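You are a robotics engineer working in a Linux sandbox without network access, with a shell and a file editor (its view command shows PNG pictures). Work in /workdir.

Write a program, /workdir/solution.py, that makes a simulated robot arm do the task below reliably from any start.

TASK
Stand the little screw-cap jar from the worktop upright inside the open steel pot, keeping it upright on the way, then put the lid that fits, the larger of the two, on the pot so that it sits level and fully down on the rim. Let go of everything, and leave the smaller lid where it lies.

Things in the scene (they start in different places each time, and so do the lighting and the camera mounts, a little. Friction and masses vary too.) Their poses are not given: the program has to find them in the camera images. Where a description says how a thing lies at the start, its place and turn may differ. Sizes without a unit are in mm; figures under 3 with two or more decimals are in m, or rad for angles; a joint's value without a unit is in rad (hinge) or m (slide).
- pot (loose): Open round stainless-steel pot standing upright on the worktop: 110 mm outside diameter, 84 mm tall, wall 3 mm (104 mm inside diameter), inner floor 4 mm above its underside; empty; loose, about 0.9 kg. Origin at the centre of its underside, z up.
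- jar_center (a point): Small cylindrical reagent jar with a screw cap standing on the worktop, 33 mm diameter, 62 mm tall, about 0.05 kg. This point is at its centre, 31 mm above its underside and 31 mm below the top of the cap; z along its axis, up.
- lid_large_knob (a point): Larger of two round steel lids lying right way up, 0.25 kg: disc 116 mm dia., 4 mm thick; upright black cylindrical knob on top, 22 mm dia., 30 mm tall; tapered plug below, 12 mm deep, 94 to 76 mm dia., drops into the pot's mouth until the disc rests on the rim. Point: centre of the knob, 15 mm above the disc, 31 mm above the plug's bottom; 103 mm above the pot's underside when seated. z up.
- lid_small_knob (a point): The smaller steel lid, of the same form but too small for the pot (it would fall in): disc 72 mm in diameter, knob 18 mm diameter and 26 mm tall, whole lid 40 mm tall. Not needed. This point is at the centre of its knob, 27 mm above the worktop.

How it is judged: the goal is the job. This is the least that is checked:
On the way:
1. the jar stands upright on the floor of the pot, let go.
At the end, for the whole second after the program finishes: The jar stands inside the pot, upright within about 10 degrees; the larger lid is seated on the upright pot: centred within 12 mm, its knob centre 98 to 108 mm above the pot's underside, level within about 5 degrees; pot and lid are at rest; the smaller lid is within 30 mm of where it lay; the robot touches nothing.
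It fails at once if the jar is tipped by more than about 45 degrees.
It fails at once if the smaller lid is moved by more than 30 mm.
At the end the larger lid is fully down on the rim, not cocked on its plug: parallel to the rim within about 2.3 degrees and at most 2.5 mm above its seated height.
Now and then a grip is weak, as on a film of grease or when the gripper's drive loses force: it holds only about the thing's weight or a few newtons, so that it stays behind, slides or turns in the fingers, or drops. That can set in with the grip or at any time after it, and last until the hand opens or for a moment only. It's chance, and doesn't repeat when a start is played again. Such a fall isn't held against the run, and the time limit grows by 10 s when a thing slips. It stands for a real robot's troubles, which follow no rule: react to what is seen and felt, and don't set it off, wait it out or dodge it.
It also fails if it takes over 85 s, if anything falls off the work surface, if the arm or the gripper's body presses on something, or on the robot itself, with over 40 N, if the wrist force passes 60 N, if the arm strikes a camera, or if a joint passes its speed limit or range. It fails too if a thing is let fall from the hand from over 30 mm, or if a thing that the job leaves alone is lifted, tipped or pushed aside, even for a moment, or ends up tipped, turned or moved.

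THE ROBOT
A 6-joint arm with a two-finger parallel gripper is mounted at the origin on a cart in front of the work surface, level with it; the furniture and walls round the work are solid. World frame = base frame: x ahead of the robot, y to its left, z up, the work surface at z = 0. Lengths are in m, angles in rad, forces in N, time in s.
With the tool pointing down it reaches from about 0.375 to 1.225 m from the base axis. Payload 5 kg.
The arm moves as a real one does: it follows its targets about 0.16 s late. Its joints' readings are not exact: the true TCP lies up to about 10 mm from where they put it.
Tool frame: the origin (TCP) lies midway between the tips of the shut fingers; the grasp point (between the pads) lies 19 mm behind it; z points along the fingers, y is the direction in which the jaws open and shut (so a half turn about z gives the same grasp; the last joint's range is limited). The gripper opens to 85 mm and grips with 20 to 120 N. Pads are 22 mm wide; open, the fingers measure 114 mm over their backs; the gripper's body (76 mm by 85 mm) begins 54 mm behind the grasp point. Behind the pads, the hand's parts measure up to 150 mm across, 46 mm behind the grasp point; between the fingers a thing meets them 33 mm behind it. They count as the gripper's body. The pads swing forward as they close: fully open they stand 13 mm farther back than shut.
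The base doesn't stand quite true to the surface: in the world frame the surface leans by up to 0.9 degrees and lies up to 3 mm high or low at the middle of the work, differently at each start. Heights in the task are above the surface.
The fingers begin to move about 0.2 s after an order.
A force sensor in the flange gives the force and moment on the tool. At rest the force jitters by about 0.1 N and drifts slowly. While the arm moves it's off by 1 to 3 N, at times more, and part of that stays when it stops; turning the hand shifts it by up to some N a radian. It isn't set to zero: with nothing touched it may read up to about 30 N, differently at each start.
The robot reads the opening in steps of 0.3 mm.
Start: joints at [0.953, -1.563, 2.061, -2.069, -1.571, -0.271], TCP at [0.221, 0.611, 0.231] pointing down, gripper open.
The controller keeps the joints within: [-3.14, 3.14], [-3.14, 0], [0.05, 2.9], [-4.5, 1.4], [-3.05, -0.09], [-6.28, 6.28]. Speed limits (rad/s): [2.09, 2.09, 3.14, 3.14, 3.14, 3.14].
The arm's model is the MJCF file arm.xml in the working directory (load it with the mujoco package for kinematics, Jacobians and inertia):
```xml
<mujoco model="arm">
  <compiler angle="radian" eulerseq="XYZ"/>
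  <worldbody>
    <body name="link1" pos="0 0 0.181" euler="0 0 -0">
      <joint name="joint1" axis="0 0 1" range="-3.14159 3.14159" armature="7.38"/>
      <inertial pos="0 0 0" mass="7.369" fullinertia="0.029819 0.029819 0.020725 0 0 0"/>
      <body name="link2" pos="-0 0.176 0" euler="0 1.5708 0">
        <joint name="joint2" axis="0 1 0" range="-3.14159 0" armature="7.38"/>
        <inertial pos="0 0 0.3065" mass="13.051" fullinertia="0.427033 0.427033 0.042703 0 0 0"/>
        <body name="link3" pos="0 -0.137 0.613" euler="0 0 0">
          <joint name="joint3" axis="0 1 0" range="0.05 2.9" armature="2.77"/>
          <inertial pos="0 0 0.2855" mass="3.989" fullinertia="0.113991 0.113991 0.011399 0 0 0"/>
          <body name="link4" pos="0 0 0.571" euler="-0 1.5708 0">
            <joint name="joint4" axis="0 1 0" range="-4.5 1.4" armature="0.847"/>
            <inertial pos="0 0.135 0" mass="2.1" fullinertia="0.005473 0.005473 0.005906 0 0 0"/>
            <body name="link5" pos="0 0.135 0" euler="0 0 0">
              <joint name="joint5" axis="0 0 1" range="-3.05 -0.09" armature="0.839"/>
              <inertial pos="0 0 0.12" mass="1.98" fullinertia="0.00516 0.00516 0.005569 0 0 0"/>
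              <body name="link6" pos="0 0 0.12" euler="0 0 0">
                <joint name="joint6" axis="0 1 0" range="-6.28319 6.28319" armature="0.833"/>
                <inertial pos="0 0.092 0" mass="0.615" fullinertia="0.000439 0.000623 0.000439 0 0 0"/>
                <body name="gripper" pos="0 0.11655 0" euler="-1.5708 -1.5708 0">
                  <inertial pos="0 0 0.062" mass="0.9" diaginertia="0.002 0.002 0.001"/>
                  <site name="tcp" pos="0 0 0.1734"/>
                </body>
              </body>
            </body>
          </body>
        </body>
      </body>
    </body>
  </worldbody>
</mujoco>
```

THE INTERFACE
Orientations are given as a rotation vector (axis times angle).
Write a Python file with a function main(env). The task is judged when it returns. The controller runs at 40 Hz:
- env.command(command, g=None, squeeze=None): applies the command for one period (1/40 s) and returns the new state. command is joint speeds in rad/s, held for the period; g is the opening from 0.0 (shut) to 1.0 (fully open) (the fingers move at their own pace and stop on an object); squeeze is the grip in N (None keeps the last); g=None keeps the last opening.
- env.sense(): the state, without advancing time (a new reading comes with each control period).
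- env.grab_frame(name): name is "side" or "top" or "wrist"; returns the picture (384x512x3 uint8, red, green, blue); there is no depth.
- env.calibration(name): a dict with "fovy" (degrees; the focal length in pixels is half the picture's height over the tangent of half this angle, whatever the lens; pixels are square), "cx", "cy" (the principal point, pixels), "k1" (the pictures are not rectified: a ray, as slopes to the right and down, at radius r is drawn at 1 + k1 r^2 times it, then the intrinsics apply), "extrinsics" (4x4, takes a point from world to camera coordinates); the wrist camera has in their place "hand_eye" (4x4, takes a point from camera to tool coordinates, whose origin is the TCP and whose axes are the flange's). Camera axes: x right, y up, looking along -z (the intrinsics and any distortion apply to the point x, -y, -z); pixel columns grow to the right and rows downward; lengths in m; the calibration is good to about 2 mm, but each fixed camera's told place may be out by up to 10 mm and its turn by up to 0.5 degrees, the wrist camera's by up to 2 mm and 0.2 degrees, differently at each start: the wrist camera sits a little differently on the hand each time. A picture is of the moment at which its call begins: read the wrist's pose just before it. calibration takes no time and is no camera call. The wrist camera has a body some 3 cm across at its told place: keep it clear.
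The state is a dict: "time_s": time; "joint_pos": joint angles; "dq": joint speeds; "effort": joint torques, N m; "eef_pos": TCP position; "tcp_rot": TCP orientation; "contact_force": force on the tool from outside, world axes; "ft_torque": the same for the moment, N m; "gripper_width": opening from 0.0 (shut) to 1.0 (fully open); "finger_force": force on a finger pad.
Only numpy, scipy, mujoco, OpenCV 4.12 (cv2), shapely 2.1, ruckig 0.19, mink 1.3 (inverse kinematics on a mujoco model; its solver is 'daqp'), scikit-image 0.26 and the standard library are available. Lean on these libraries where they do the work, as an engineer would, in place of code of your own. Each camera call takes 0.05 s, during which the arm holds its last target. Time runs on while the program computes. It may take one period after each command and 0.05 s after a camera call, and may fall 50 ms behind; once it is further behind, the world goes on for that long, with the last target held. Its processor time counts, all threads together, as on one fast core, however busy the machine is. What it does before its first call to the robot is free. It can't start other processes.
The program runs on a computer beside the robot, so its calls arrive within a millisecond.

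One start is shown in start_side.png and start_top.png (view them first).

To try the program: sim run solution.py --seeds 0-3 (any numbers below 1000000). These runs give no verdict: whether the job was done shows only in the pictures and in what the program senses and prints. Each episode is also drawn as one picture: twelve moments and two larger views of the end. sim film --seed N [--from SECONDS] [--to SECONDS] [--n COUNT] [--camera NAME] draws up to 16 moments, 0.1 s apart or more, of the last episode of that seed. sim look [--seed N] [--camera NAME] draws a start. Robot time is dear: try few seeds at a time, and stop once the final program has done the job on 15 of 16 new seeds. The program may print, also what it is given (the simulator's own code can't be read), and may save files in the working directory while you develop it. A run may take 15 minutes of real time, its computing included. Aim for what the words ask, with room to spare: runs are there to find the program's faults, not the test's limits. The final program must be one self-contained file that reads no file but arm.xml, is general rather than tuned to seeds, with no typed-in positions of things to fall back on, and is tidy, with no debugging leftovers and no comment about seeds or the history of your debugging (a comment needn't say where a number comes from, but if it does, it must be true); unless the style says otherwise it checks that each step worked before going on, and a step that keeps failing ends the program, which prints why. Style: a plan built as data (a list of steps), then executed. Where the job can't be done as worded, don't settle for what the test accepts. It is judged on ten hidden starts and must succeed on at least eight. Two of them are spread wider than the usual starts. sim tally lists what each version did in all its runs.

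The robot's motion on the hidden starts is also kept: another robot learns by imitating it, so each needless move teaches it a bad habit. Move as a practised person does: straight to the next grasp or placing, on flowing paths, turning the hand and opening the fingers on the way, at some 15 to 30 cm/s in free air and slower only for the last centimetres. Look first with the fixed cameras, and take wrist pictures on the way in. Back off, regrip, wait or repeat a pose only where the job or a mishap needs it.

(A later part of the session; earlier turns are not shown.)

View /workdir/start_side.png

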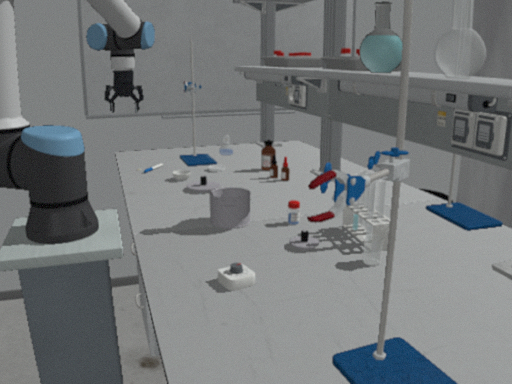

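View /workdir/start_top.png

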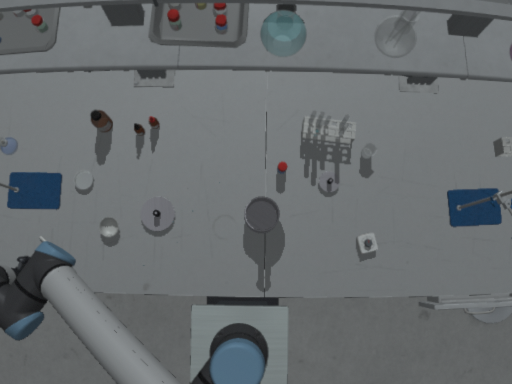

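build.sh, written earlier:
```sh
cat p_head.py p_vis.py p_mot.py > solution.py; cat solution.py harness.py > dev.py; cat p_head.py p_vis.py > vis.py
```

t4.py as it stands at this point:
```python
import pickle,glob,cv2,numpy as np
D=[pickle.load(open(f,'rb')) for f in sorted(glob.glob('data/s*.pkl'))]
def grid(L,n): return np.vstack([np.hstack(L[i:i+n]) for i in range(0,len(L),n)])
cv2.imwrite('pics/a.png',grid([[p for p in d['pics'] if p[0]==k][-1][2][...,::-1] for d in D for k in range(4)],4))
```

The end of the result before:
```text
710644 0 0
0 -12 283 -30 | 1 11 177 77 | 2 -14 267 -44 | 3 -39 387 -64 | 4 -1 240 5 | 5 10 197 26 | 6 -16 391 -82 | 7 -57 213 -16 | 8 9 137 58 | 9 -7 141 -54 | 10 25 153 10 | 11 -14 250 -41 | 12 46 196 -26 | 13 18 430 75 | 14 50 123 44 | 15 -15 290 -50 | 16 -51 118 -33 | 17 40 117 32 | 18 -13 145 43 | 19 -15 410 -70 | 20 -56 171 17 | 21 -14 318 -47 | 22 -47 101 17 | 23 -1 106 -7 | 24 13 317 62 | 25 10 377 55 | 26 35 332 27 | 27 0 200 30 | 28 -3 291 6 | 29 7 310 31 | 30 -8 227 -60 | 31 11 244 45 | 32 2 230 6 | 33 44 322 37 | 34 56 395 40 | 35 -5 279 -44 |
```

```bash
cd /workdir; cat solution.py | sed -n '1,60p;/^# -* motion/,$p'; awk 'length>120' solution.py; wc solution.py
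```

```text
"""Stand the jar in the pot, then put the larger lid on the pot.

The fixed cameras find the things roughly, the wrist camera refines each one on the way in and
watches it while it is carried, and the force sensor ends each placing. The job itself is the list
PLAN near the end of this file.
"""
from collections import Counter, deque
from dataclasses import dataclass, field, replace
from functools import cached_property
from typing import Callable

import cv2
import mink
import mujoco
import numpy as np
import ruckig
from scipy.optimize import least_squares
from scipy.spatial.transform import Rotation
from skimage.measure import find_contours

cv2.setNumThreads(1)

# The things (m). Each is located by the centre of its top: cap, knob or rim.
JAR_HEIGHT, JAR_RADIUS = 0.062, 0.0165
CAP_HEIGHT, CAP_RADIUS = 0.014, 0.0157  # of the red cap as it looks from above
POT_HEIGHT, POT_RADIUS, POT_FLOOR = 0.084, 0.055, 0.004
RIM_INNER, RIM_OUTER = 0.0517, 0.0554  # radii of the rim's edges as they look from above
LID_HEIGHT, LID_RADIUS, PLUG_DEPTH = 0.046, 0.058, 0.012
KNOB_HEIGHT, KNOB_RADIUS = 0.030, 0.011
STUD_HEIGHT, STUD_RADIUS = 0.0318, 0.0044  # the steel stud on the knob; height above the disc
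WORKTOP = ((0.27, -0.60), (0.85, 0.60))  # corners of the area searched
UP = np.array([0.0, 0.0, 1.0])

# The robot and its pace (m, s, rad, N).
PERIOD = 1 / 40
STROKE = 0.085
JOINT_SPEEDS = 0.8 * np.array([2.09, 2.09, 3.14, 3.14, 3.14, 3.14])
SPEED, CLIMB_SPEED, TOUCH_SPEED, TURN_SPEED = 0.28, 0.20, 0.012, 1.0
ACCELERATION, JERK = 0.7, 5.0
PICTURE_INTERVAL = 0.3
CLEARANCE = 0.025  # kept above the pot's rim in passing
TOUCH_FORCE, BUMP_FORCE = 3.5, 10.0
CREEP, OVERTRAVEL = 0.006, 0.006  # a placing feels its way from this far above to this far below the seat
RELEASE_OPENING = 0.044  # frees either thing, and fits inside the pot
SLIP = 0.004  # a thing that sinks this far in the fingers is slipping
ATTEMPTS = 4


class StepFailed(Exception):
    """A step did not have the effect it should."""


# ---------------------------------------------------------------- pictures

SPOKES = 90


def unit(v):
    return v / np.linalg.norm(v, axis=-1, keepdims=True)

# ---------------------------------------------------------------- motion

class Glide:
    """Moves x, y, yaw and lean together, jerk-limited, to a goal that may change on the way."""

    def __init__(self, position):
        self.generator = ruckig.Ruckig(5, PERIOD)
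        self.input, self.output = ruckig.InputParameter(5), ruckig.OutputParameter(5)
        self.input.synchronization = ruckig.Synchronization.Phase
        self.halt_at(position)

    @property
    def position(self):
        return np.array(self.input.current_position)

    def halt_at(self, position):
        self.input.current_position = list(position)
        self.input.current_velocity = self.input.current_acceleration = [0.0] * 5
        self.time_left = 0.0
        self.aim(position, (1.0, 1.0))

    def aim(self, goal, heading):
        """The limits are shared out along `heading`, so that they hold for the path as a whole."""
        share = np.maximum(np.abs(heading) / max(np.hypot(*heading), 1e-6), 0.3)
        scale = np.append(share, [TURN_SPEED / SPEED] * 3)
        self.input.target_position = list(goal)
        self.input.max_velocity = list(SPEED * scale)
        self.input.max_acceleration = list(ACCELERATION * scale)
        self.input.max_jerk = list(JERK * scale)

    def advance(self):
        self.generator.update(self.input, self.output)
        self.output.pass_to_input(self.input)
        self.time_left = max(self.output.trajectory.duration - self.output.time, 0.0)


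class Hoist:
    """Moves the height to a goal that may change on the way; can ease into a creep before it."""

    def __init__(self, position):
        self.halt_at(position)

    def halt_at(self, position):
        self.position, self.velocity = position, 0.0
        self.aim(position)

    def aim(self, goal, speed=CLIMB_SPEED, creep=0.0):
        self.goal, self.speed, self.creep = goal, speed, creep

    def advance(self):
        way = self.goal - self.position
        speed = min(self.speed, np.sqrt(2 * ACCELERATION * abs(way)), 12 * abs(way))
        if self.creep:
            speed = min(speed, TOUCH_SPEED + 5 * max(abs(way) - self.creep, 0))
        most = 1.5 * ACCELERATION * PERIOD
        self.velocity += np.clip(np.sign(way) * speed - self.velocity, -most, most)
        self.position += self.velocity * PERIOD


def hand_rotation(yaw, lean=(0.0, 0.0)):
    """Fingers down, camera towards `yaw`, then leant by the given x and y angles."""
    return (Rotation.from_rotvec([-lean[1], lean[0], 0]) * Rotation.from_euler("xz", [np.pi, yaw])).as_matrix()


@dataclass
class Progress:
    """How far an arc has got."""
    descending: bool
    across: float  # level distance left
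    down: float  # height above the goal
    picture_due: bool


class Arm:
    """Streams the hand's pose. Height is planned apart from the rest, so that the two overlap in arcs."""

    def __init__(self, env):
        self.env = env
        self.lens = env.calibration("wrist")
        self.state = env.sense()
        self.model = mink.Configuration(mujoco.MjModel.from_xml_path("arm.xml"), self.state["joint_pos"])
        self.task = mink.FrameTask("tcp", "site", position_cost=1.0, orientation_cost=0.3)
        self.limits = [mink.ConfigurationLimit(self.model.model)]
        self.sent = self.model.q
        self.glide = Glide([*self.tcp[:2], np.arctan2(self.rotation[1, 0], self.rotation[0, 0]), 0.0, 0.0])
        self.hoist = Hoist(self.tcp[2])
        self.forces = deque([self.state["contact_force"]] * 16, maxlen=16)
        self.opening, self.squeeze = None, None
        self.picture_time, self.behind = -np.inf, 0

    @property
    def time(self):
        return self.state["time_s"]

    @property
    def tcp(self):
        return self.state["eef_pos"]

    @property
    def rotation(self):
        return Rotation.from_rotvec(self.state["tcp_rot"]).as_matrix()

    @property
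    def width(self):
        return self.state["gripper_width"] * STROKE

    @property
    def target(self):
        """Where the hand is being told to be; it follows a moment later."""
        return np.append(self.glide.position[:2], self.hoist.position)

    @property
    def yaw(self):
        return self.glide.position[2]

    @property
    def push(self):
        """Force that has come on just now; the sensor's offset wanders, so only a change counts."""
        return self.forces[-1] - np.mean(list(self.forces)[:8], axis=0)

    def picture_due(self, interval=PICTURE_INTERVAL):
        return self.time - self.picture_time >= interval

    def to_tool(self, pose):
        return Pose((pose.top - self.tcp) @ self.rotation, pose.axis @ self.rotation)

    def to_world(self, pose):
        return Pose(self.tcp + self.rotation @ pose.top, self.rotation @ pose.axis)

    def fingers(self, width, squeeze=None):
        self.opening, self.squeeze = width / STROKE, squeeze

    def halt(self):
        """Stop where the hand really is, dropping the way it still lags behind its target."""
        self.glide.halt_at([*self.tcp[:2], *self.glide.position[2:]])
        self.hoist.halt_at(self.tcp[2])

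    def brake(self):
        """Come to a smooth stop a little further along the way."""
        velocity = np.array(self.glide.input.current_velocity)
        self.glide.aim(self.glide.position + velocity * (np.hypot(*velocity[:2]) / ACCELERATION / 2 + 0.1), (1, 1))
        self.hoist.aim(self.hoist.position)

    def step(self, look=False):
        """Move on for one period; if `look`, then take a wrist picture and return its view.

        A picture holds the target for two periods. One is made up before it and one after, so
        that the hand moves on evenly.
        """
        for _ in range(1 + self.behind + look):
            self.glide.advance()
            self.hoist.advance()
        self.behind = int(look)
        rotation = mink.SO3.from_matrix(hand_rotation(self.yaw, self.glide.position[3:]))
        self.task.set_target(mink.SE3.from_rotation_and_translation(rotation, self.target))
        for _ in range(2):
            change = mink.solve_ik(self.model, [self.task], 1.0, "daqp", 1e-8, limits=self.limits)
            self.model.integrate_inplace(change, 1.0)
        speeds = (self.model.q - self.sent) / PERIOD
        speeds /= max(1.0, np.max(np.abs(speeds) / JOINT_SPEEDS))
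        self.sent = self.sent + speeds * PERIOD
        self.state = self.env.command(speeds, g=self.opening, squeeze=self.squeeze)
        self.forces.append(self.state["contact_force"])
        if not look:
            return None
        self.picture_time = self.time
        tool = np.eye(4)
        tool[:3, :3], tool[:3, 3] = self.rotation, self.tcp
        return View.of(self.env.grab_frame("wrist"), self.lens, tool @ self.lens["hand_eye"])

    def until(self, done, timeout):
        """Move on until `done()`; tell whether that happened in time."""
        deadline = self.time + timeout
        while not done():
            if self.time > deadline:
                return False
            self.step()
        return True

    def next_view(self):
        self.until(self.picture_due, PICTURE_INTERVAL)
        return self.step(look=True)

    def settle(self):
        """Finish the move that is under way."""
        self.step()
        self.until(lambda: self.glide.time_left == 0 and abs(self.hoist.goal - self.tcp[2]) < 0.002, 8.0)

    def arc(self, aim, cruise, leave, funnel, ready=lambda: True, creep=0.0):
        """Steer up, across and down onto a goal; yields the progress before each period.

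        `aim()` gives the goal's position, yaw and lean as now believed. The hand starts across when
        above `leave` and passes at height `cruise()`. Once `ready()`, it starts down so as to be over
        the goal when `funnel` above it, and covers the last `creep` of the way at touching speed.
        """
        heading = (aim()[0] - self.target)[:2]
        crossing = descending = False
        deadline = self.time + 4.0 + 1.5 * np.hypot(*heading) / SPEED
        while self.time < deadline:
            goal, yaw, lean = aim()
            z, across = self.target[2], np.hypot(*(goal - self.target)[:2])
            fall_time = max(z - goal[2] - funnel, 0) / CLIMB_SPEED + 0.1
            near = across < (0.06 if crossing else 0.005)
            descending |= ready() and near and self.glide.time_left <= fall_time
            crossing |= descending or z >= min(leave, cruise() - 0.005)
            if crossing:
                self.glide.aim([*goal[:2], yaw, *lean], heading)
            if descending:
                self.hoist.aim(goal[2], creep=creep)
            elif z > cruise():
                self.hoist.aim(cruise(), np.clip((z - cruise()) * SPEED / max(across, 0.03), 0.02, CLIMB_SPEED))
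            else:
                self.hoist.aim(cruise())
            hurry = across < 0.06 and not ready()
            yield Progress(descending, across, z - goal[2], self.picture_due(PICTURE_INTERVAL / (2 if hurry else 1)))
        raise StepFailed("the hand did not get there" if ready() else "the wrist camera does not show the goal")


# ---------------------------------------------------------------- what is known of the scene

@dataclass
class Thing:
    """A thing's fixed properties, and where it is believed to be."""
    name: str
    height: float
    radius: float
    sight: Callable
    grip_width: float = 0.0
    grip_depth: float = 0.0  # fingertips below its top
    opening: float = 0.0  # of the fingers on the way in
    squeeze: float = 0.0
    seated_top: float = 0.0  # its top above the pot's rim once it is in place
    play: tuple = (0.0, 0.0)  # how far it may then seem to be off the pot's axis, and off that height
    rough: np.ndarray = None  # its top according to the fixed cameras
    pose: Pose = None
    sightings: list = field(default_factory=list)

    @property
    def top(self):
        return self.pose.top

    def expect(self, pose):
        """Start afresh from a guess."""
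        self.pose, self.sightings = pose, []

    def seen_in(self, view, guess, search=NEAR):
        """Its pose according to one wrist picture, or None."""
        part = view.around(guess.top, self.radius + search.reach)
        return self.sight(part, guess, search) if part else None

    def observe(self, view, search=NEAR):
        """Look for it, and fuse the sightings that agree; each is surer across its ray, and from near by."""
        seen = self.seen_in(view, self.pose, search)
        if seen is None:
            return False
        ray = seen.top - view.eye
        weight = (np.eye(3) - 0.92 * np.outer(unit(ray), unit(ray))) / np.linalg.norm(ray) ** 6
        self.sightings.append((seen.top, seen.axis, weight))
        tops, axes, weights = map(np.array, zip(*self.sightings))
        trust = np.trace(weights, axis1=1, axis2=2)
        agree = np.linalg.norm((tops[:, None] - tops) * [1, 1, 0.6], axis=-1) < 0.004
        keep = agree[(agree @ trust).argmax()]
        top = np.linalg.solve(weights[keep].sum(0), np.einsum("nij,nj->i", weights[keep], tops[keep]))
        self.pose = Pose(top, unit(trust[keep] @ axes[keep]))
        return True


class Job:
    """The arm, the things, and what the hand holds."""

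    def __init__(self, env):
        self.env, self.arm = env, Arm(env)
        self.lookout = self.arm.target  # from here the arm hides nothing from the top camera
        self.pot = Thing("pot", POT_HEIGHT, POT_RADIUS, sight_pot)
        self.jar = Thing("jar", JAR_HEIGHT, JAR_RADIUS, sight_jar, grip_width=2 * JAR_RADIUS, grip_depth=0.021,
                         opening=0.060, squeeze=30, seated_top=POT_FLOOR + JAR_HEIGHT - POT_HEIGHT,
                         play=(0.038, 0.012))
        self.lid = Thing("lid", LID_HEIGHT, LID_RADIUS, sight_lid, grip_width=2 * KNOB_RADIUS, grip_depth=0.023,
                         opening=RELEASE_OPENING, squeeze=40, seated_top=LID_HEIGHT - PLUG_DEPTH,
                         play=(0.006, 0.004))
        self.yaw = self.arm.yaw
        self.offset = np.zeros(3)  # from where the fixed cameras see a thing to where the wrist camera does
        self.grip = None  # pose of the held thing in the tool frame

    @property
    def passing_height(self):
        return self.offset[2] + POT_HEIGHT + CLEARANCE

    def holds(self, thing):
        return self.grip is not None and self.arm.width > thing.grip_width - 0.006

    def in_place(self, thing):
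        off = thing.top - self.pot.top - thing.seated_top * UP
        return bool(thing.sightings and np.hypot(*off[:2]) < thing.play[0] and abs(off[2]) < thing.play[1]
                    and np.hypot(*thing.pose.axis[:2]) < np.radians(4))


def lean_of(axis):
    """The x and y lean of an axis, or none if it is too slight for the hand to follow."""
    return axis[:2] if np.hypot(*axis[:2]) > np.radians(6) else np.zeros(2)


def fixed_view(env, name):
    lens = env.calibration(name)
    return View.of(env.grab_frame(name), lens, np.linalg.inv(lens["extrinsics"]))


def locate(job, things):
    """Find the given things with the fixed cameras; returns the overhead maps."""
    overhead, side = Overhead(fixed_view(job.env, "top")), fixed_view(job.env, "side")
    finders = {"jar": (overhead.jar, 0.7), "lid": (overhead.lid, 0.08), "pot": (lambda: overhead.pot(side), 0.08)}
    for thing in things:
        find, least = finders[thing.name]
        score, thing.rough = find()
        if score < least:
            raise StepFailed(f"the fixed cameras show no upright {thing.name}")
        thing.expect(Pose(thing.rough + job.offset))
    return overhead


# ---------------------------------------------------------------- steps

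def survey(job, _):
    """Find the things, and choose the hand's turn so that the fingers have room beside the jar."""
    overhead = locate(job, (job.jar, job.lid, job.pot))
    turns = span(np.radians(60), np.radians(10))
    yaws = np.arctan2(job.jar.top[1], job.jar.top[0]) / 2 + turns
    beside = np.arange(0.032, 0.066, 0.004)
    fingers = grid(span(0.012, 0.004), np.append(beside, -beside), [0.02])
    footprints = np.array([job.jar.top + fingers @ hand_rotation(yaw).T for yaw in yaws])
    pot_gap = np.linalg.norm((footprints - job.pot.top)[..., :2], axis=-1).min(-1) - POT_RADIUS
    cost = overhead.clutter(footprints) + 0.15 * np.abs(turns) + 40 * np.maximum(0.025 - pot_gap, 0)
    job.yaw = yaws[cost.argmin()]


def reach_for(job, thing):
    """Bring the open fingers round the thing, refining its place from wrist pictures on the way."""
    arm = job.arm

    def aim():
        lean = lean_of(thing.pose.axis)
        return thing.top - thing.grip_depth * leaning(lean), job.yaw, lean

    def cruise():
        return max(job.passing_height + 0.01, thing.top[2] + 0.03)

    for now in arm.arc(aim, cruise, leave=job.pot.top[2] + 0.005, funnel=thing.grip_depth + 0.012,
                       ready=lambda: bool(thing.sightings)):
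        if now.descending and now.across < 0.001 and abs(now.down) < 0.002:
            return
        if now.across < 0.3 and now.down > thing.grip_depth:
            arm.fingers(thing.opening)
        view = arm.step(look=now.picture_due and now.across < 0.16 and now.down > 0.008)
        if view:
            thing.observe(view)
        if now.descending and np.linalg.norm(arm.push) > BUMP_FORCE:
            arm.halt()
            raise StepFailed(f"the hand met something on the way to the {thing.name}")


def share_correction(job, thing):
    """The fixed cameras are off by much the same for every thing: correct the others as this one was."""
    offset = thing.top - thing.rough
    if np.linalg.norm(offset) < NEAR.reach and not job.offset.any():
        job.offset = offset
        for other in (job.lid, job.pot):
            other.expect(Pose(other.rough + offset))


def grasp(job, thing):
    """Close the fingers, check that they stop on the thing and press on it, and note how it sits."""
    arm = job.arm
    arm.fingers(0.0, thing.squeeze)
    firm = arm.until(lambda: arm.state["finger_force"] > 0.8 * thing.squeeze, 1.0)
    if not firm or abs(arm.width - thing.grip_width) > 0.005:
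        raise StepFailed(f"no firm grip on the {thing.name}")
    thing.expect(thing.seen_in(arm.step(look=True), thing.pose) or thing.pose)
    job.grip = arm.to_tool(thing.pose)


def convey(job, thing, seat, leave, funnel, watch=lambda view, across: None, ready=lambda: True):
    """Move the held thing until its top is at `seat()` and it is borne there.

    Wrist pictures keep track of how it sits in the fingers, and are handed on to `watch`.
    """
    arm = job.arm

    def aim():
        lean = -lean_of(hand_rotation(job.yaw) @ job.grip.axis)
        return seat() - OVERTRAVEL * UP - hand_rotation(job.yaw, lean) @ job.grip.top, job.yaw, lean

    def cruise():
        return job.passing_height + thing.height + job.grip.top[2]

    for now in arm.arc(aim, cruise, leave, funnel + OVERTRAVEL, ready, OVERTRAVEL + CREEP):
        view = arm.step(look=now.picture_due and not (now.descending and now.down < 0.018))
        if not job.holds(thing):
            raise StepFailed(f"the {thing.name} slipped out of the fingers")
        if view:
            seen = thing.seen_in(view, arm.to_world(job.grip))
            job.grip = arm.to_tool(seen) if seen else job.grip
        watch(view, now.across)
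        if not now.descending:
            continue
        left = arm.tcp[2] - aim()[0][2]
        felt = left < OVERTRAVEL + CREEP + 0.003 and arm.push[2] > TOUCH_FORCE
        if felt or left < 0.001:  # in a weak grip the fingers slide down the thing and feel nothing
            arm.halt()
            return
        if np.linalg.norm(arm.push) > BUMP_FORCE:
            arm.halt()
            raise StepFailed(f"the {thing.name} met something on the way down")


def carry_to_pot(job, thing):
    """Lift the thing and set it in or on the pot. If it slips, grip harder, and give up if hardly under way."""
    arm, pot = job.arm, job.pot
    first_grip, misses = job.grip, 0

    def watch(view, across):
        nonlocal misses
        if view and across < 0.12 and (thing is job.jar or (across > 0.06 and not pot.sightings)):
            pot.observe(view, NEAR if pot.sightings or misses < 3 else FAR)
            misses += across < 0.002
        if job.grip.top[2] - first_grip.top[2] > SLIP or arm.state["finger_force"] < 0.4 * thing.squeeze:
            arm.fingers(0.0, 2 * thing.squeeze)
            if np.hypot(*(arm.target - thing.top)[:2]) < min(across, 0.04):
                raise StepFailed(f"the {thing.name} is slipping")

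    gap = np.hypot(*(pot.top - thing.top)[:2]) - pot.radius - thing.radius
    convey(job, thing, lambda: pot.top + thing.seated_top * UP,
           leave=arm.target[2] + max(0.045, POT_HEIGHT + 0.01 - gap),
           funnel=thing.height - thing.seated_top + 0.008, watch=watch, ready=lambda: bool(pot.sightings))


def release(job, thing):
    """Open the fingers, and expect the thing where they held it."""
    arm = job.arm
    if job.grip:
        thing.expect(arm.to_world(job.grip))
    job.grip = None
    arm.fingers(RELEASE_OPENING)
    if not arm.until(lambda: arm.width > thing.grip_width + 0.004, 1.5):
        raise StepFailed("the fingers do not open")


def check_in_place(job, thing):
    """Start up, and see on the way that the thing has stayed in place."""
    arm = job.arm
    arm.hoist.aim(max(job.passing_height + 0.01, thing.top[2] + 0.05))
    arm.until(lambda: arm.tcp[2] > thing.top[2] - 0.012, 2.0)
    if not any(thing.observe(arm.next_view()) and job.in_place(thing) for _ in range(3)):
        raise StepFailed(f"the {thing.name} is not in place")


def gauge_rim(job, thing):
    """The thing standing in the pot tells the rim's height better than the pictures of the rim did."""
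    job.pot.top[2] = thing.top[2] - thing.seated_top


def finish(job, _):
    job.arm.settle()


# ---------------------------------------------------------------- mishaps

def hover(job, point):
    """Take the empty hand to a point, passing clear of the pot and anything on it."""
    height = max(point[2], job.passing_height + LID_HEIGHT)
    for now in job.arm.arc(lambda: (point, job.yaw, (0, 0)), lambda: height, leave=height, funnel=0.0):
        if now.descending and now.across < 0.002 and abs(now.down) < 0.002:
            break
        job.arm.step()
    job.arm.settle()


def seen_at_rest(job, thing, search):
    """Look for the thing from where the hand is, until a picture shows it where it was last thought to be."""
    for _ in range(5):
        before = thing.top
        thing.expect(thing.pose)
        if not thing.observe(job.arm.next_view(), search):
            return False
        if np.linalg.norm(thing.top - before) < 0.004:
            return True
        search = NEAR
    return False


def recover(job, thing):
    """Get the hand empty and the thing found again, with the least moving about that will do."""
    arm, pot = job.arm, job.pot
    arm.brake()
    if job.holds(thing):
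        origin = thing.top
        try:
            convey(job, thing, lambda: origin, leave=np.inf, funnel=0.05)
        except StepFailed:
            arm.brake()
            if job.holds(thing) and arm.to_world(job.grip).top[2] > origin[2] + 0.02:
                raise StepFailed(f"the {thing.name} can be neither placed nor put back") from None
    release(job, thing)
    xy = thing.top[:2]
    on_worktop, in_pot = pot.top[2] - POT_HEIGHT + thing.height, pot.top[2] + thing.seated_top
    thing.expect(Pose(np.append(xy, in_pot if np.hypot(*xy - pot.top[:2]) < pot.radius else on_worktop)))
    found = seen_at_rest(job, thing, NEAR)
    if not found:
        thing.expect(Pose(np.append(xy, (on_worktop + in_pot) / 2)))
        hover(job, thing.top - hand_rotation(job.yaw) @ [0.06, 0, 0.11])  # the camera straight above it
        found = seen_at_rest(job, thing, FAR)
    if not found:
        hover(job, job.lookout)
        locate(job, [thing])
    if not pot.sightings and np.hypot(*(thing.top - pot.top)[:2]) < POT_RADIUS:
        pot.observe(arm.next_view(), FAR)


# ---------------------------------------------------------------- the plan

@dataclass(frozen=True)
class Step:
    action: Callable
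    thing: str = ""


PLAN = [
    Step(survey),
    Step(reach_for, "jar"),
    Step(share_correction, "jar"),
    Step(grasp, "jar"),
    Step(carry_to_pot, "jar"),
    Step(release, "jar"),
    Step(check_in_place, "jar"),
    Step(gauge_rim, "jar"),
    Step(reach_for, "lid"),
    Step(grasp, "lid"),
    Step(carry_to_pot, "lid"),
    Step(release, "lid"),
    Step(check_in_place, "lid"),
    Step(finish),
]


def execute(job, plan):
    """Run the steps. After a failure, find the thing again and redo its steps, unless it is in place."""
    index, failures = 0, Counter()
    while index < len(plan):
        step = plan[index]
        thing = getattr(job, step.thing, None)
        try:
            step.action(job, thing)
            index += 1
        except StepFailed as failure:
            print(f"{step.action.__name__}: {failure}")
            failures[step] += 1
            if failures[step] >= ATTEMPTS:
                raise StepFailed(f"{step.action.__name__} failed {ATTEMPTS} times: {failure}") from None
            if thing:
                recover(job, thing)
                index = plan.index(Step(check_in_place if job.in_place(thing) else reach_for, step.thing))


def main(env):
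    job = Job(env)
    try:
        execute(job, PLAN)
        off = (job.lid.top - job.pot.top - job.lid.seated_top * UP) * 1000
        lean = np.degrees(np.hypot(*job.lid.pose.axis[:2]))
        print(f"Done: the jar stands in the pot. The lid looks {np.hypot(*off[:2]):.1f} mm off centre, "
              f"{off[2]:+.1f} mm from its seated height and {lean:.1f} degrees off level.")
    except StepFailed as failure:
        job.arm.brake()
        job.arm.settle()
        print(f"Stopped: {failure}")
  969  4988 42011 solution.py
```

```bash
cd /workdir; python3 - <<'E'
def sub(s,a,b):
    assert a in s,a
    return s.replace(a,b)
s=open('p_mot.py').read()
s=sub(s,"ready=lambda: True, creep=0.0):","ready=lambda: True, creep=lambda: 0.0):")
s=sub(s,"the last `creep` of","the last `creep()` of");s=sub(s,"creep=creep)","creep=creep())")
s=sub(s,"        self.grip = None  # pose of the held thing in the tool frame\n","        self.grip = None  # pose of the held thing in the tool frame\n        self.slipping = False\n")
s=sub(s,"    job.grip = arm.to_tool(thing.pose)\n","    job.grip, job.slipping = arm.to_tool(thing.pose), False\n")
s=sub(s,"thing.squeeze, 1.0)","thing.squeeze, 0.75)")
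s=sub(s,'''    for now in arm.arc(aim, cruise, leave, funnel + OVERTRAVEL, ready, OVERTRAVEL + CREEP):''','''    def creep():
        """A slipping thing may hang lower than it was last seen to."""
        return OVERTRAVEL + CREEP + (0.008 if job.slipping else 0.0)

    for now in arm.arc(aim, cruise, leave, funnel + OVERTRAVEL, ready, creep):''')
s=sub(s,"left < OVERTRAVEL + CREEP + 0.003","left < creep() + 0.003")
s=sub(s,"            arm.fingers(0.0, 2 * thing.squeeze)\n","            job.slipping = True\n            arm.fingers(0.0, 2 * thing.squeeze)\n")
s=sub(s,"If it slips, grip harder, and give up if hardly under way.","If it slips, grip harder; turn back if only just off.")
s=sub(s,"arm.hoist.aim(max(job.passing_height + 0.01, thing.top[2] + 0.05))","arm.hoist.aim(max(job.passing_height + 0.01, thing.top[2] + 0.05, arm.target[2]))")
s=sub(s,"np.hypot(*xy - pot.top[:2])","np.hypot(*(xy - pot.top[:2]))")
s=sub(s,"def finish(job, _):\n",'def finish(job, _):\n    """Come to rest clear of the lid."""\n')
open('p_mot.py','w').write(s)
s=open('p_vis.py').read()
s=sub(s,"SPOKES = 90\n","SPOKES = 90  # directions in which a circle's edge is sought\n")
open('p_vis.py','w').write(s)
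E
sh build.sh; awk 'length>120' solution.py; sim run solution.py --seeds 200-207
```

```text
seed 200: ran (14.08 s, 0.16 s of it while the program computed)
  peaks (forces smoothed over 0.04 s; joint_speed as a share of its limit): {'wrist_N': 19.06, 'joint_speed': 0.3}
  printed:
    Done: the jar stands in the pot. The lid looks 0.4 mm off centre, +0.9 mm from its seated height and 1.4 degrees off level.
seed 201: ran (19.1 s, 0.2 s of it while the program computed)
  peaks (forces smoothed over 0.04 s; joint_speed as a share of its limit): {'wrist_N': 19.86, 'joint_speed': 0.3}
  printed:
    carry_to_pot: the jar is slipping
    Done: the jar stands in the pot. The lid looks 0.1 mm off centre, +1.3 mm from its seated height and 0.4 degrees off level.
seed 202: ran (14.82 s, 0.19 s of it while the program computed)
  peaks (forces smoothed over 0.04 s; joint_speed as a share of its limit): {'wrist_N': 20.56, 'joint_speed': 0.31}
  printed:
    Done: the jar stands in the pot. The lid looks 0.3 mm off centre, +0.3 mm from its seated height and 0.6 degrees off level.
seed 203: ran (14.82 s, 0.2 s of it while the program computed)
  peaks (forces smoothed over 0.04 s; joint_speed as a share of its limit): {'wrist_N': 15.78, 'joint_speed': 0.32}
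  printed:
    Done: the jar stands in the pot. The lid looks 0.9 mm off centre, +0.0 mm from its seated height and 1.2 degrees off level.
seed 204: ran (14.83 s, 0.18 s of it while the program computed)
  peaks (forces smoothed over 0.04 s; joint_speed as a share of its limit): {'wrist_N': 15.28, 'joint_speed': 0.28}
  printed:
    Done: the jar stands in the pot. The lid looks 0.8 mm off centre, +1.4 mm from its seated height and 0.6 degrees off level.
seed 205: ran (16.86 s, 0.21 s of it while the program computed)
  peaks (forces smoothed over 0.04 s; joint_speed as a share of its limit): {'wrist_N': 16.0, 'joint_speed': 0.3}
  printed:
    Done: the jar stands in the pot. The lid looks 0.5 mm off centre, -0.3 mm from its seated height and 1.0 degrees off level.
seed 206: ran (17.32 s, 0.37 s of it while the program computed)
  peaks (forces smoothed over 0.04 s; joint_speed as a share of its limit): {'wrist_N': 15.62, 'joint_speed': 0.37}
  printed:
    Done: the jar stands in the pot. The lid looks 0.5 mm off centre, -1.6 mm from its seated height and 1.5 degrees off level.
seed 207: ran (15.21 s, 0.08 s of it while the program computed)
  peaks (forces smoothed over 0.04 s; joint_speed as a share of its limit): {'wrist_N': 16.75, 'joint_speed': 0.31}
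  printed:
    Done: the jar stands in the pot. The lid looks 0.9 mm off centre, +0.9 mm from its seated height and 0.6 degrees off level.
seed 200 drawn, picture: /workdir/pics/film_78_200.png
seed 201 drawn, picture: /workdir/pics/film_78_201.png
seed 202 drawn, picture: /workdir/pics/film_78_202.png
seed 203 drawn, picture: /workdir/pics/film_78_203.png
seed 204 drawn, picture: /workdir/pics/film_78_204.png
seed 205 drawn, picture: /workdir/pics/film_78_205.png
seed 206 drawn, picture: /workdir/pics/film_78_206.png
seed 207 drawn, picture: /workdir/pics/film_78_207.png
8 run
```

```bash
cd /workdir; sim run solution.py --seeds 208-215 | grep -v drawn; python3 - <<'E'
import cv2,glob,numpy as np
T=[]
for s in range(200,216):
    im=cv2.imread(sorted(glob.glob(f'pics/film_*_{s}.png'))[-1])
    t=np.hstack([im[775:1035,170:430],cv2.resize(im[520:620,1000:1100],(260,260),interpolation=cv2.INTER_CUBIC)]);cv2.putText(t,str(s),(3,18),0,.6,(0,255,255));T.append(t)
cv2.imwrite('pics/a.png',np.vstack([np.hstack(T[i:i+4]) for i in range(0,16,4)]))
E
```

View /workdir/pics/a.png

```text
seed 208: ran (15.57 s, 0.1 s of it while the program computed)
  peaks (forces smoothed over 0.04 s; joint_speed as a share of its limit): {'wrist_N': 15.67, 'joint_speed': 0.32}
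  printed:
    Done: the jar stands in the pot. The lid looks 0.2 mm off centre, -0.4 mm from its seated height and 0.3 degrees off level.
seed 209: ran (16.57 s, 0.07 s of it while the program computed)
  peaks (forces smoothed over 0.04 s; joint_speed as a share of its limit): {'wrist_N': 10.84, 'joint_speed': 0.4}
  printed:
    Done: the jar stands in the pot. The lid looks 0.2 mm off centre, -1.2 mm from its seated height and 0.4 degrees off level.
seed 210: ran (15.02 s, 0.07 s of it while the program computed)
  peaks (forces smoothed over 0.04 s; joint_speed as a share of its limit): {'wrist_N': 20.59, 'joint_speed': 0.35}
  printed:
    Done: the jar stands in the pot. The lid looks 0.2 mm off centre, -0.6 mm from its seated height and 1.0 degrees off level.
seed 211: ran (15.64 s, 0.14 s of it while the program computed)
  peaks (forces smoothed over 0.04 s; joint_speed as a share of its limit): {'wrist_N': 15.69, 'joint_speed': 0.26}
  printed:
    Done: the jar stands in the pot. The lid looks 0.4 mm off centre, +0.6 mm from its seated height and 0.5 degrees off level.
seed 212: ran (15.18 s, 0.18 s of it while the program computed)
  peaks (forces smoothed over 0.04 s; joint_speed as a share of its limit): {'wrist_N': 15.07, 'joint_speed': 0.29}
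  printed:
    Done: the jar stands in the pot. The lid looks 0.2 mm off centre, -1.2 mm from its seated height and 1.4 degrees off level.
seed 213: ran (14.11 s, 0.11 s of it while the program computed)
  peaks (forces smoothed over 0.04 s; joint_speed as a share of its limit): {'wrist_N': 15.36, 'joint_speed': 0.29}
  printed:
    Done: the jar stands in the pot. The lid looks 0.4 mm off centre, -0.6 mm from its seated height and 0.5 degrees off level.
seed 214: ran (15.27 s, 0.19 s of it while the program computed)
  peaks (forces smoothed over 0.04 s; joint_speed as a share of its limit): {'wrist_N': 17.03, 'joint_speed': 0.29}
  printed:
    Done: the jar stands in the pot. The lid looks 0.3 mm off centre, +0.1 mm from its seated height and 1.0 degrees off level.
seed 215: ran (16.28 s, 0.06 s of it while the program computed)
  peaks (forces smoothed over 0.04 s; joint_speed as a share of its limit): {'wrist_N': 11.86, 'joint_speed': 0.34}
  printed:
    Done: the jar stands in the pot. The lid looks 0.5 mm off centre, +0.0 mm from its seated height and 1.0 degrees off level.
8 run
```

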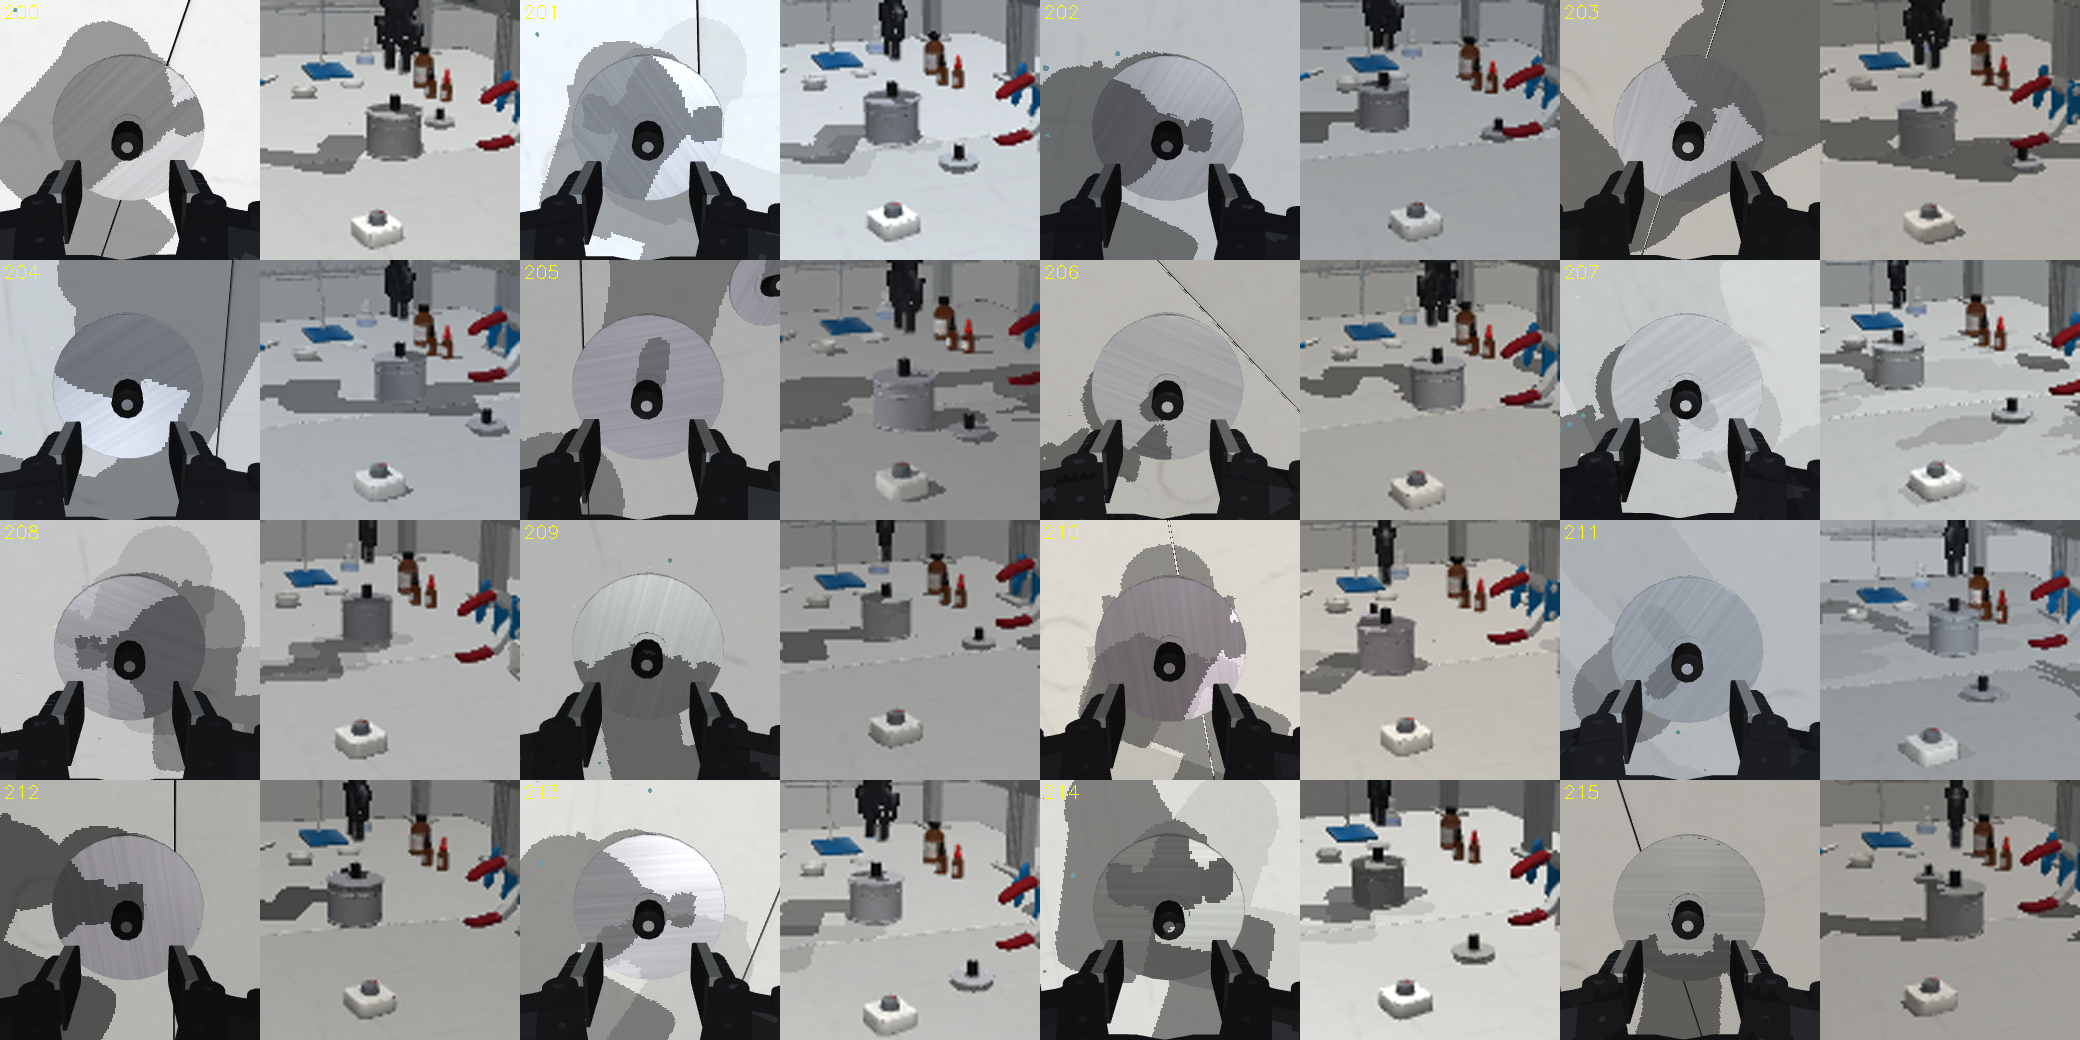

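```bash
cd /workdir; sim tally | tail -25; sim film --seed 201 --from 2.5 --to 12 --n 16 --camera wrist; mkdir -p dev; mv p_*.py t*.py inj*.py dev?.py dev.py harness.py build.sh cap.py fz.py mo.py mont.py pv.py sg.py survey.py v0.py vis.py o.txt data dev/; rm -rf __pycache__; grep -n -i -E "seed|debug|open\(|pickle" solution.py; ls
```

```text
version 1, cap.py: 12 runs, on seeds 0-11; peak wrist force 0 N, highest fall 0 mm, largest shift of a thing to be left alone 0 mm
version 2, survey.py: 4 runs, on seeds 0-3; peak wrist force 2 N, highest fall 0 mm, largest shift of a thing to be left alone 0 mm
version 3, dev.py: 2 runs, on seeds 0-1; peak wrist force 62 N, highest fall 0 mm, largest shift of a thing to be left alone 0 mm
version 4, dev.py: 4 runs, on seeds 0-3; peak wrist force 21 N, highest fall 0 mm, largest shift of a thing to be left alone 0 mm
version 5, dev.py: 8 runs, on seeds 4-11; peak wrist force 19 N, highest fall 2 mm, largest shift of a thing to be left alone 0 mm
version 6, devA.py: 2 runs, on seeds 12-13; peak wrist force 19 N, highest fall 0 mm, largest shift of a thing to be left alone 0 mm
version 7, devB.py: 1 runs, on seeds 14; peak wrist force 2 N, highest fall 0 mm, largest shift of a thing to be left alone 0 mm
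version 8, devC.py: 1 runs, on seeds 13; peak wrist force 16 N, highest fall 72 mm, largest shift of a thing to be left alone 0 mm
version 9, cap.py: 36 runs, on seeds 100-135; peak wrist force 0 N, highest fall 0 mm, largest shift of a thing to be left alone 0 mm
version 10, solution.py as it stands: 16 runs, on seeds 200-215; peak wrist force 21 N, highest fall 4 mm, largest shift of a thing to be left alone 0 mm
picture: /workdir/pics/part_0_201.png
arm.xml
dev
pics
solution.py
start_side.png
start_top.png
```

View /workdir/pics/part_0_201.png

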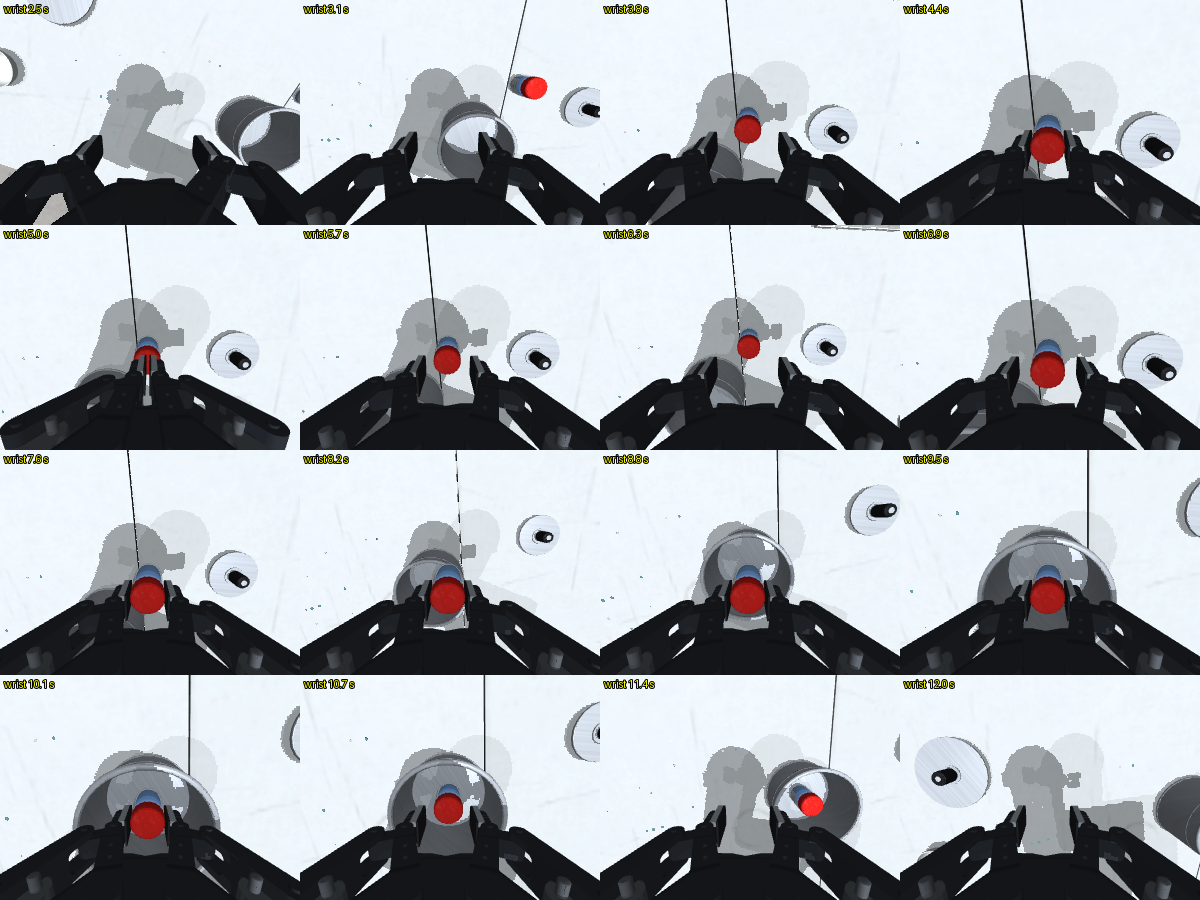

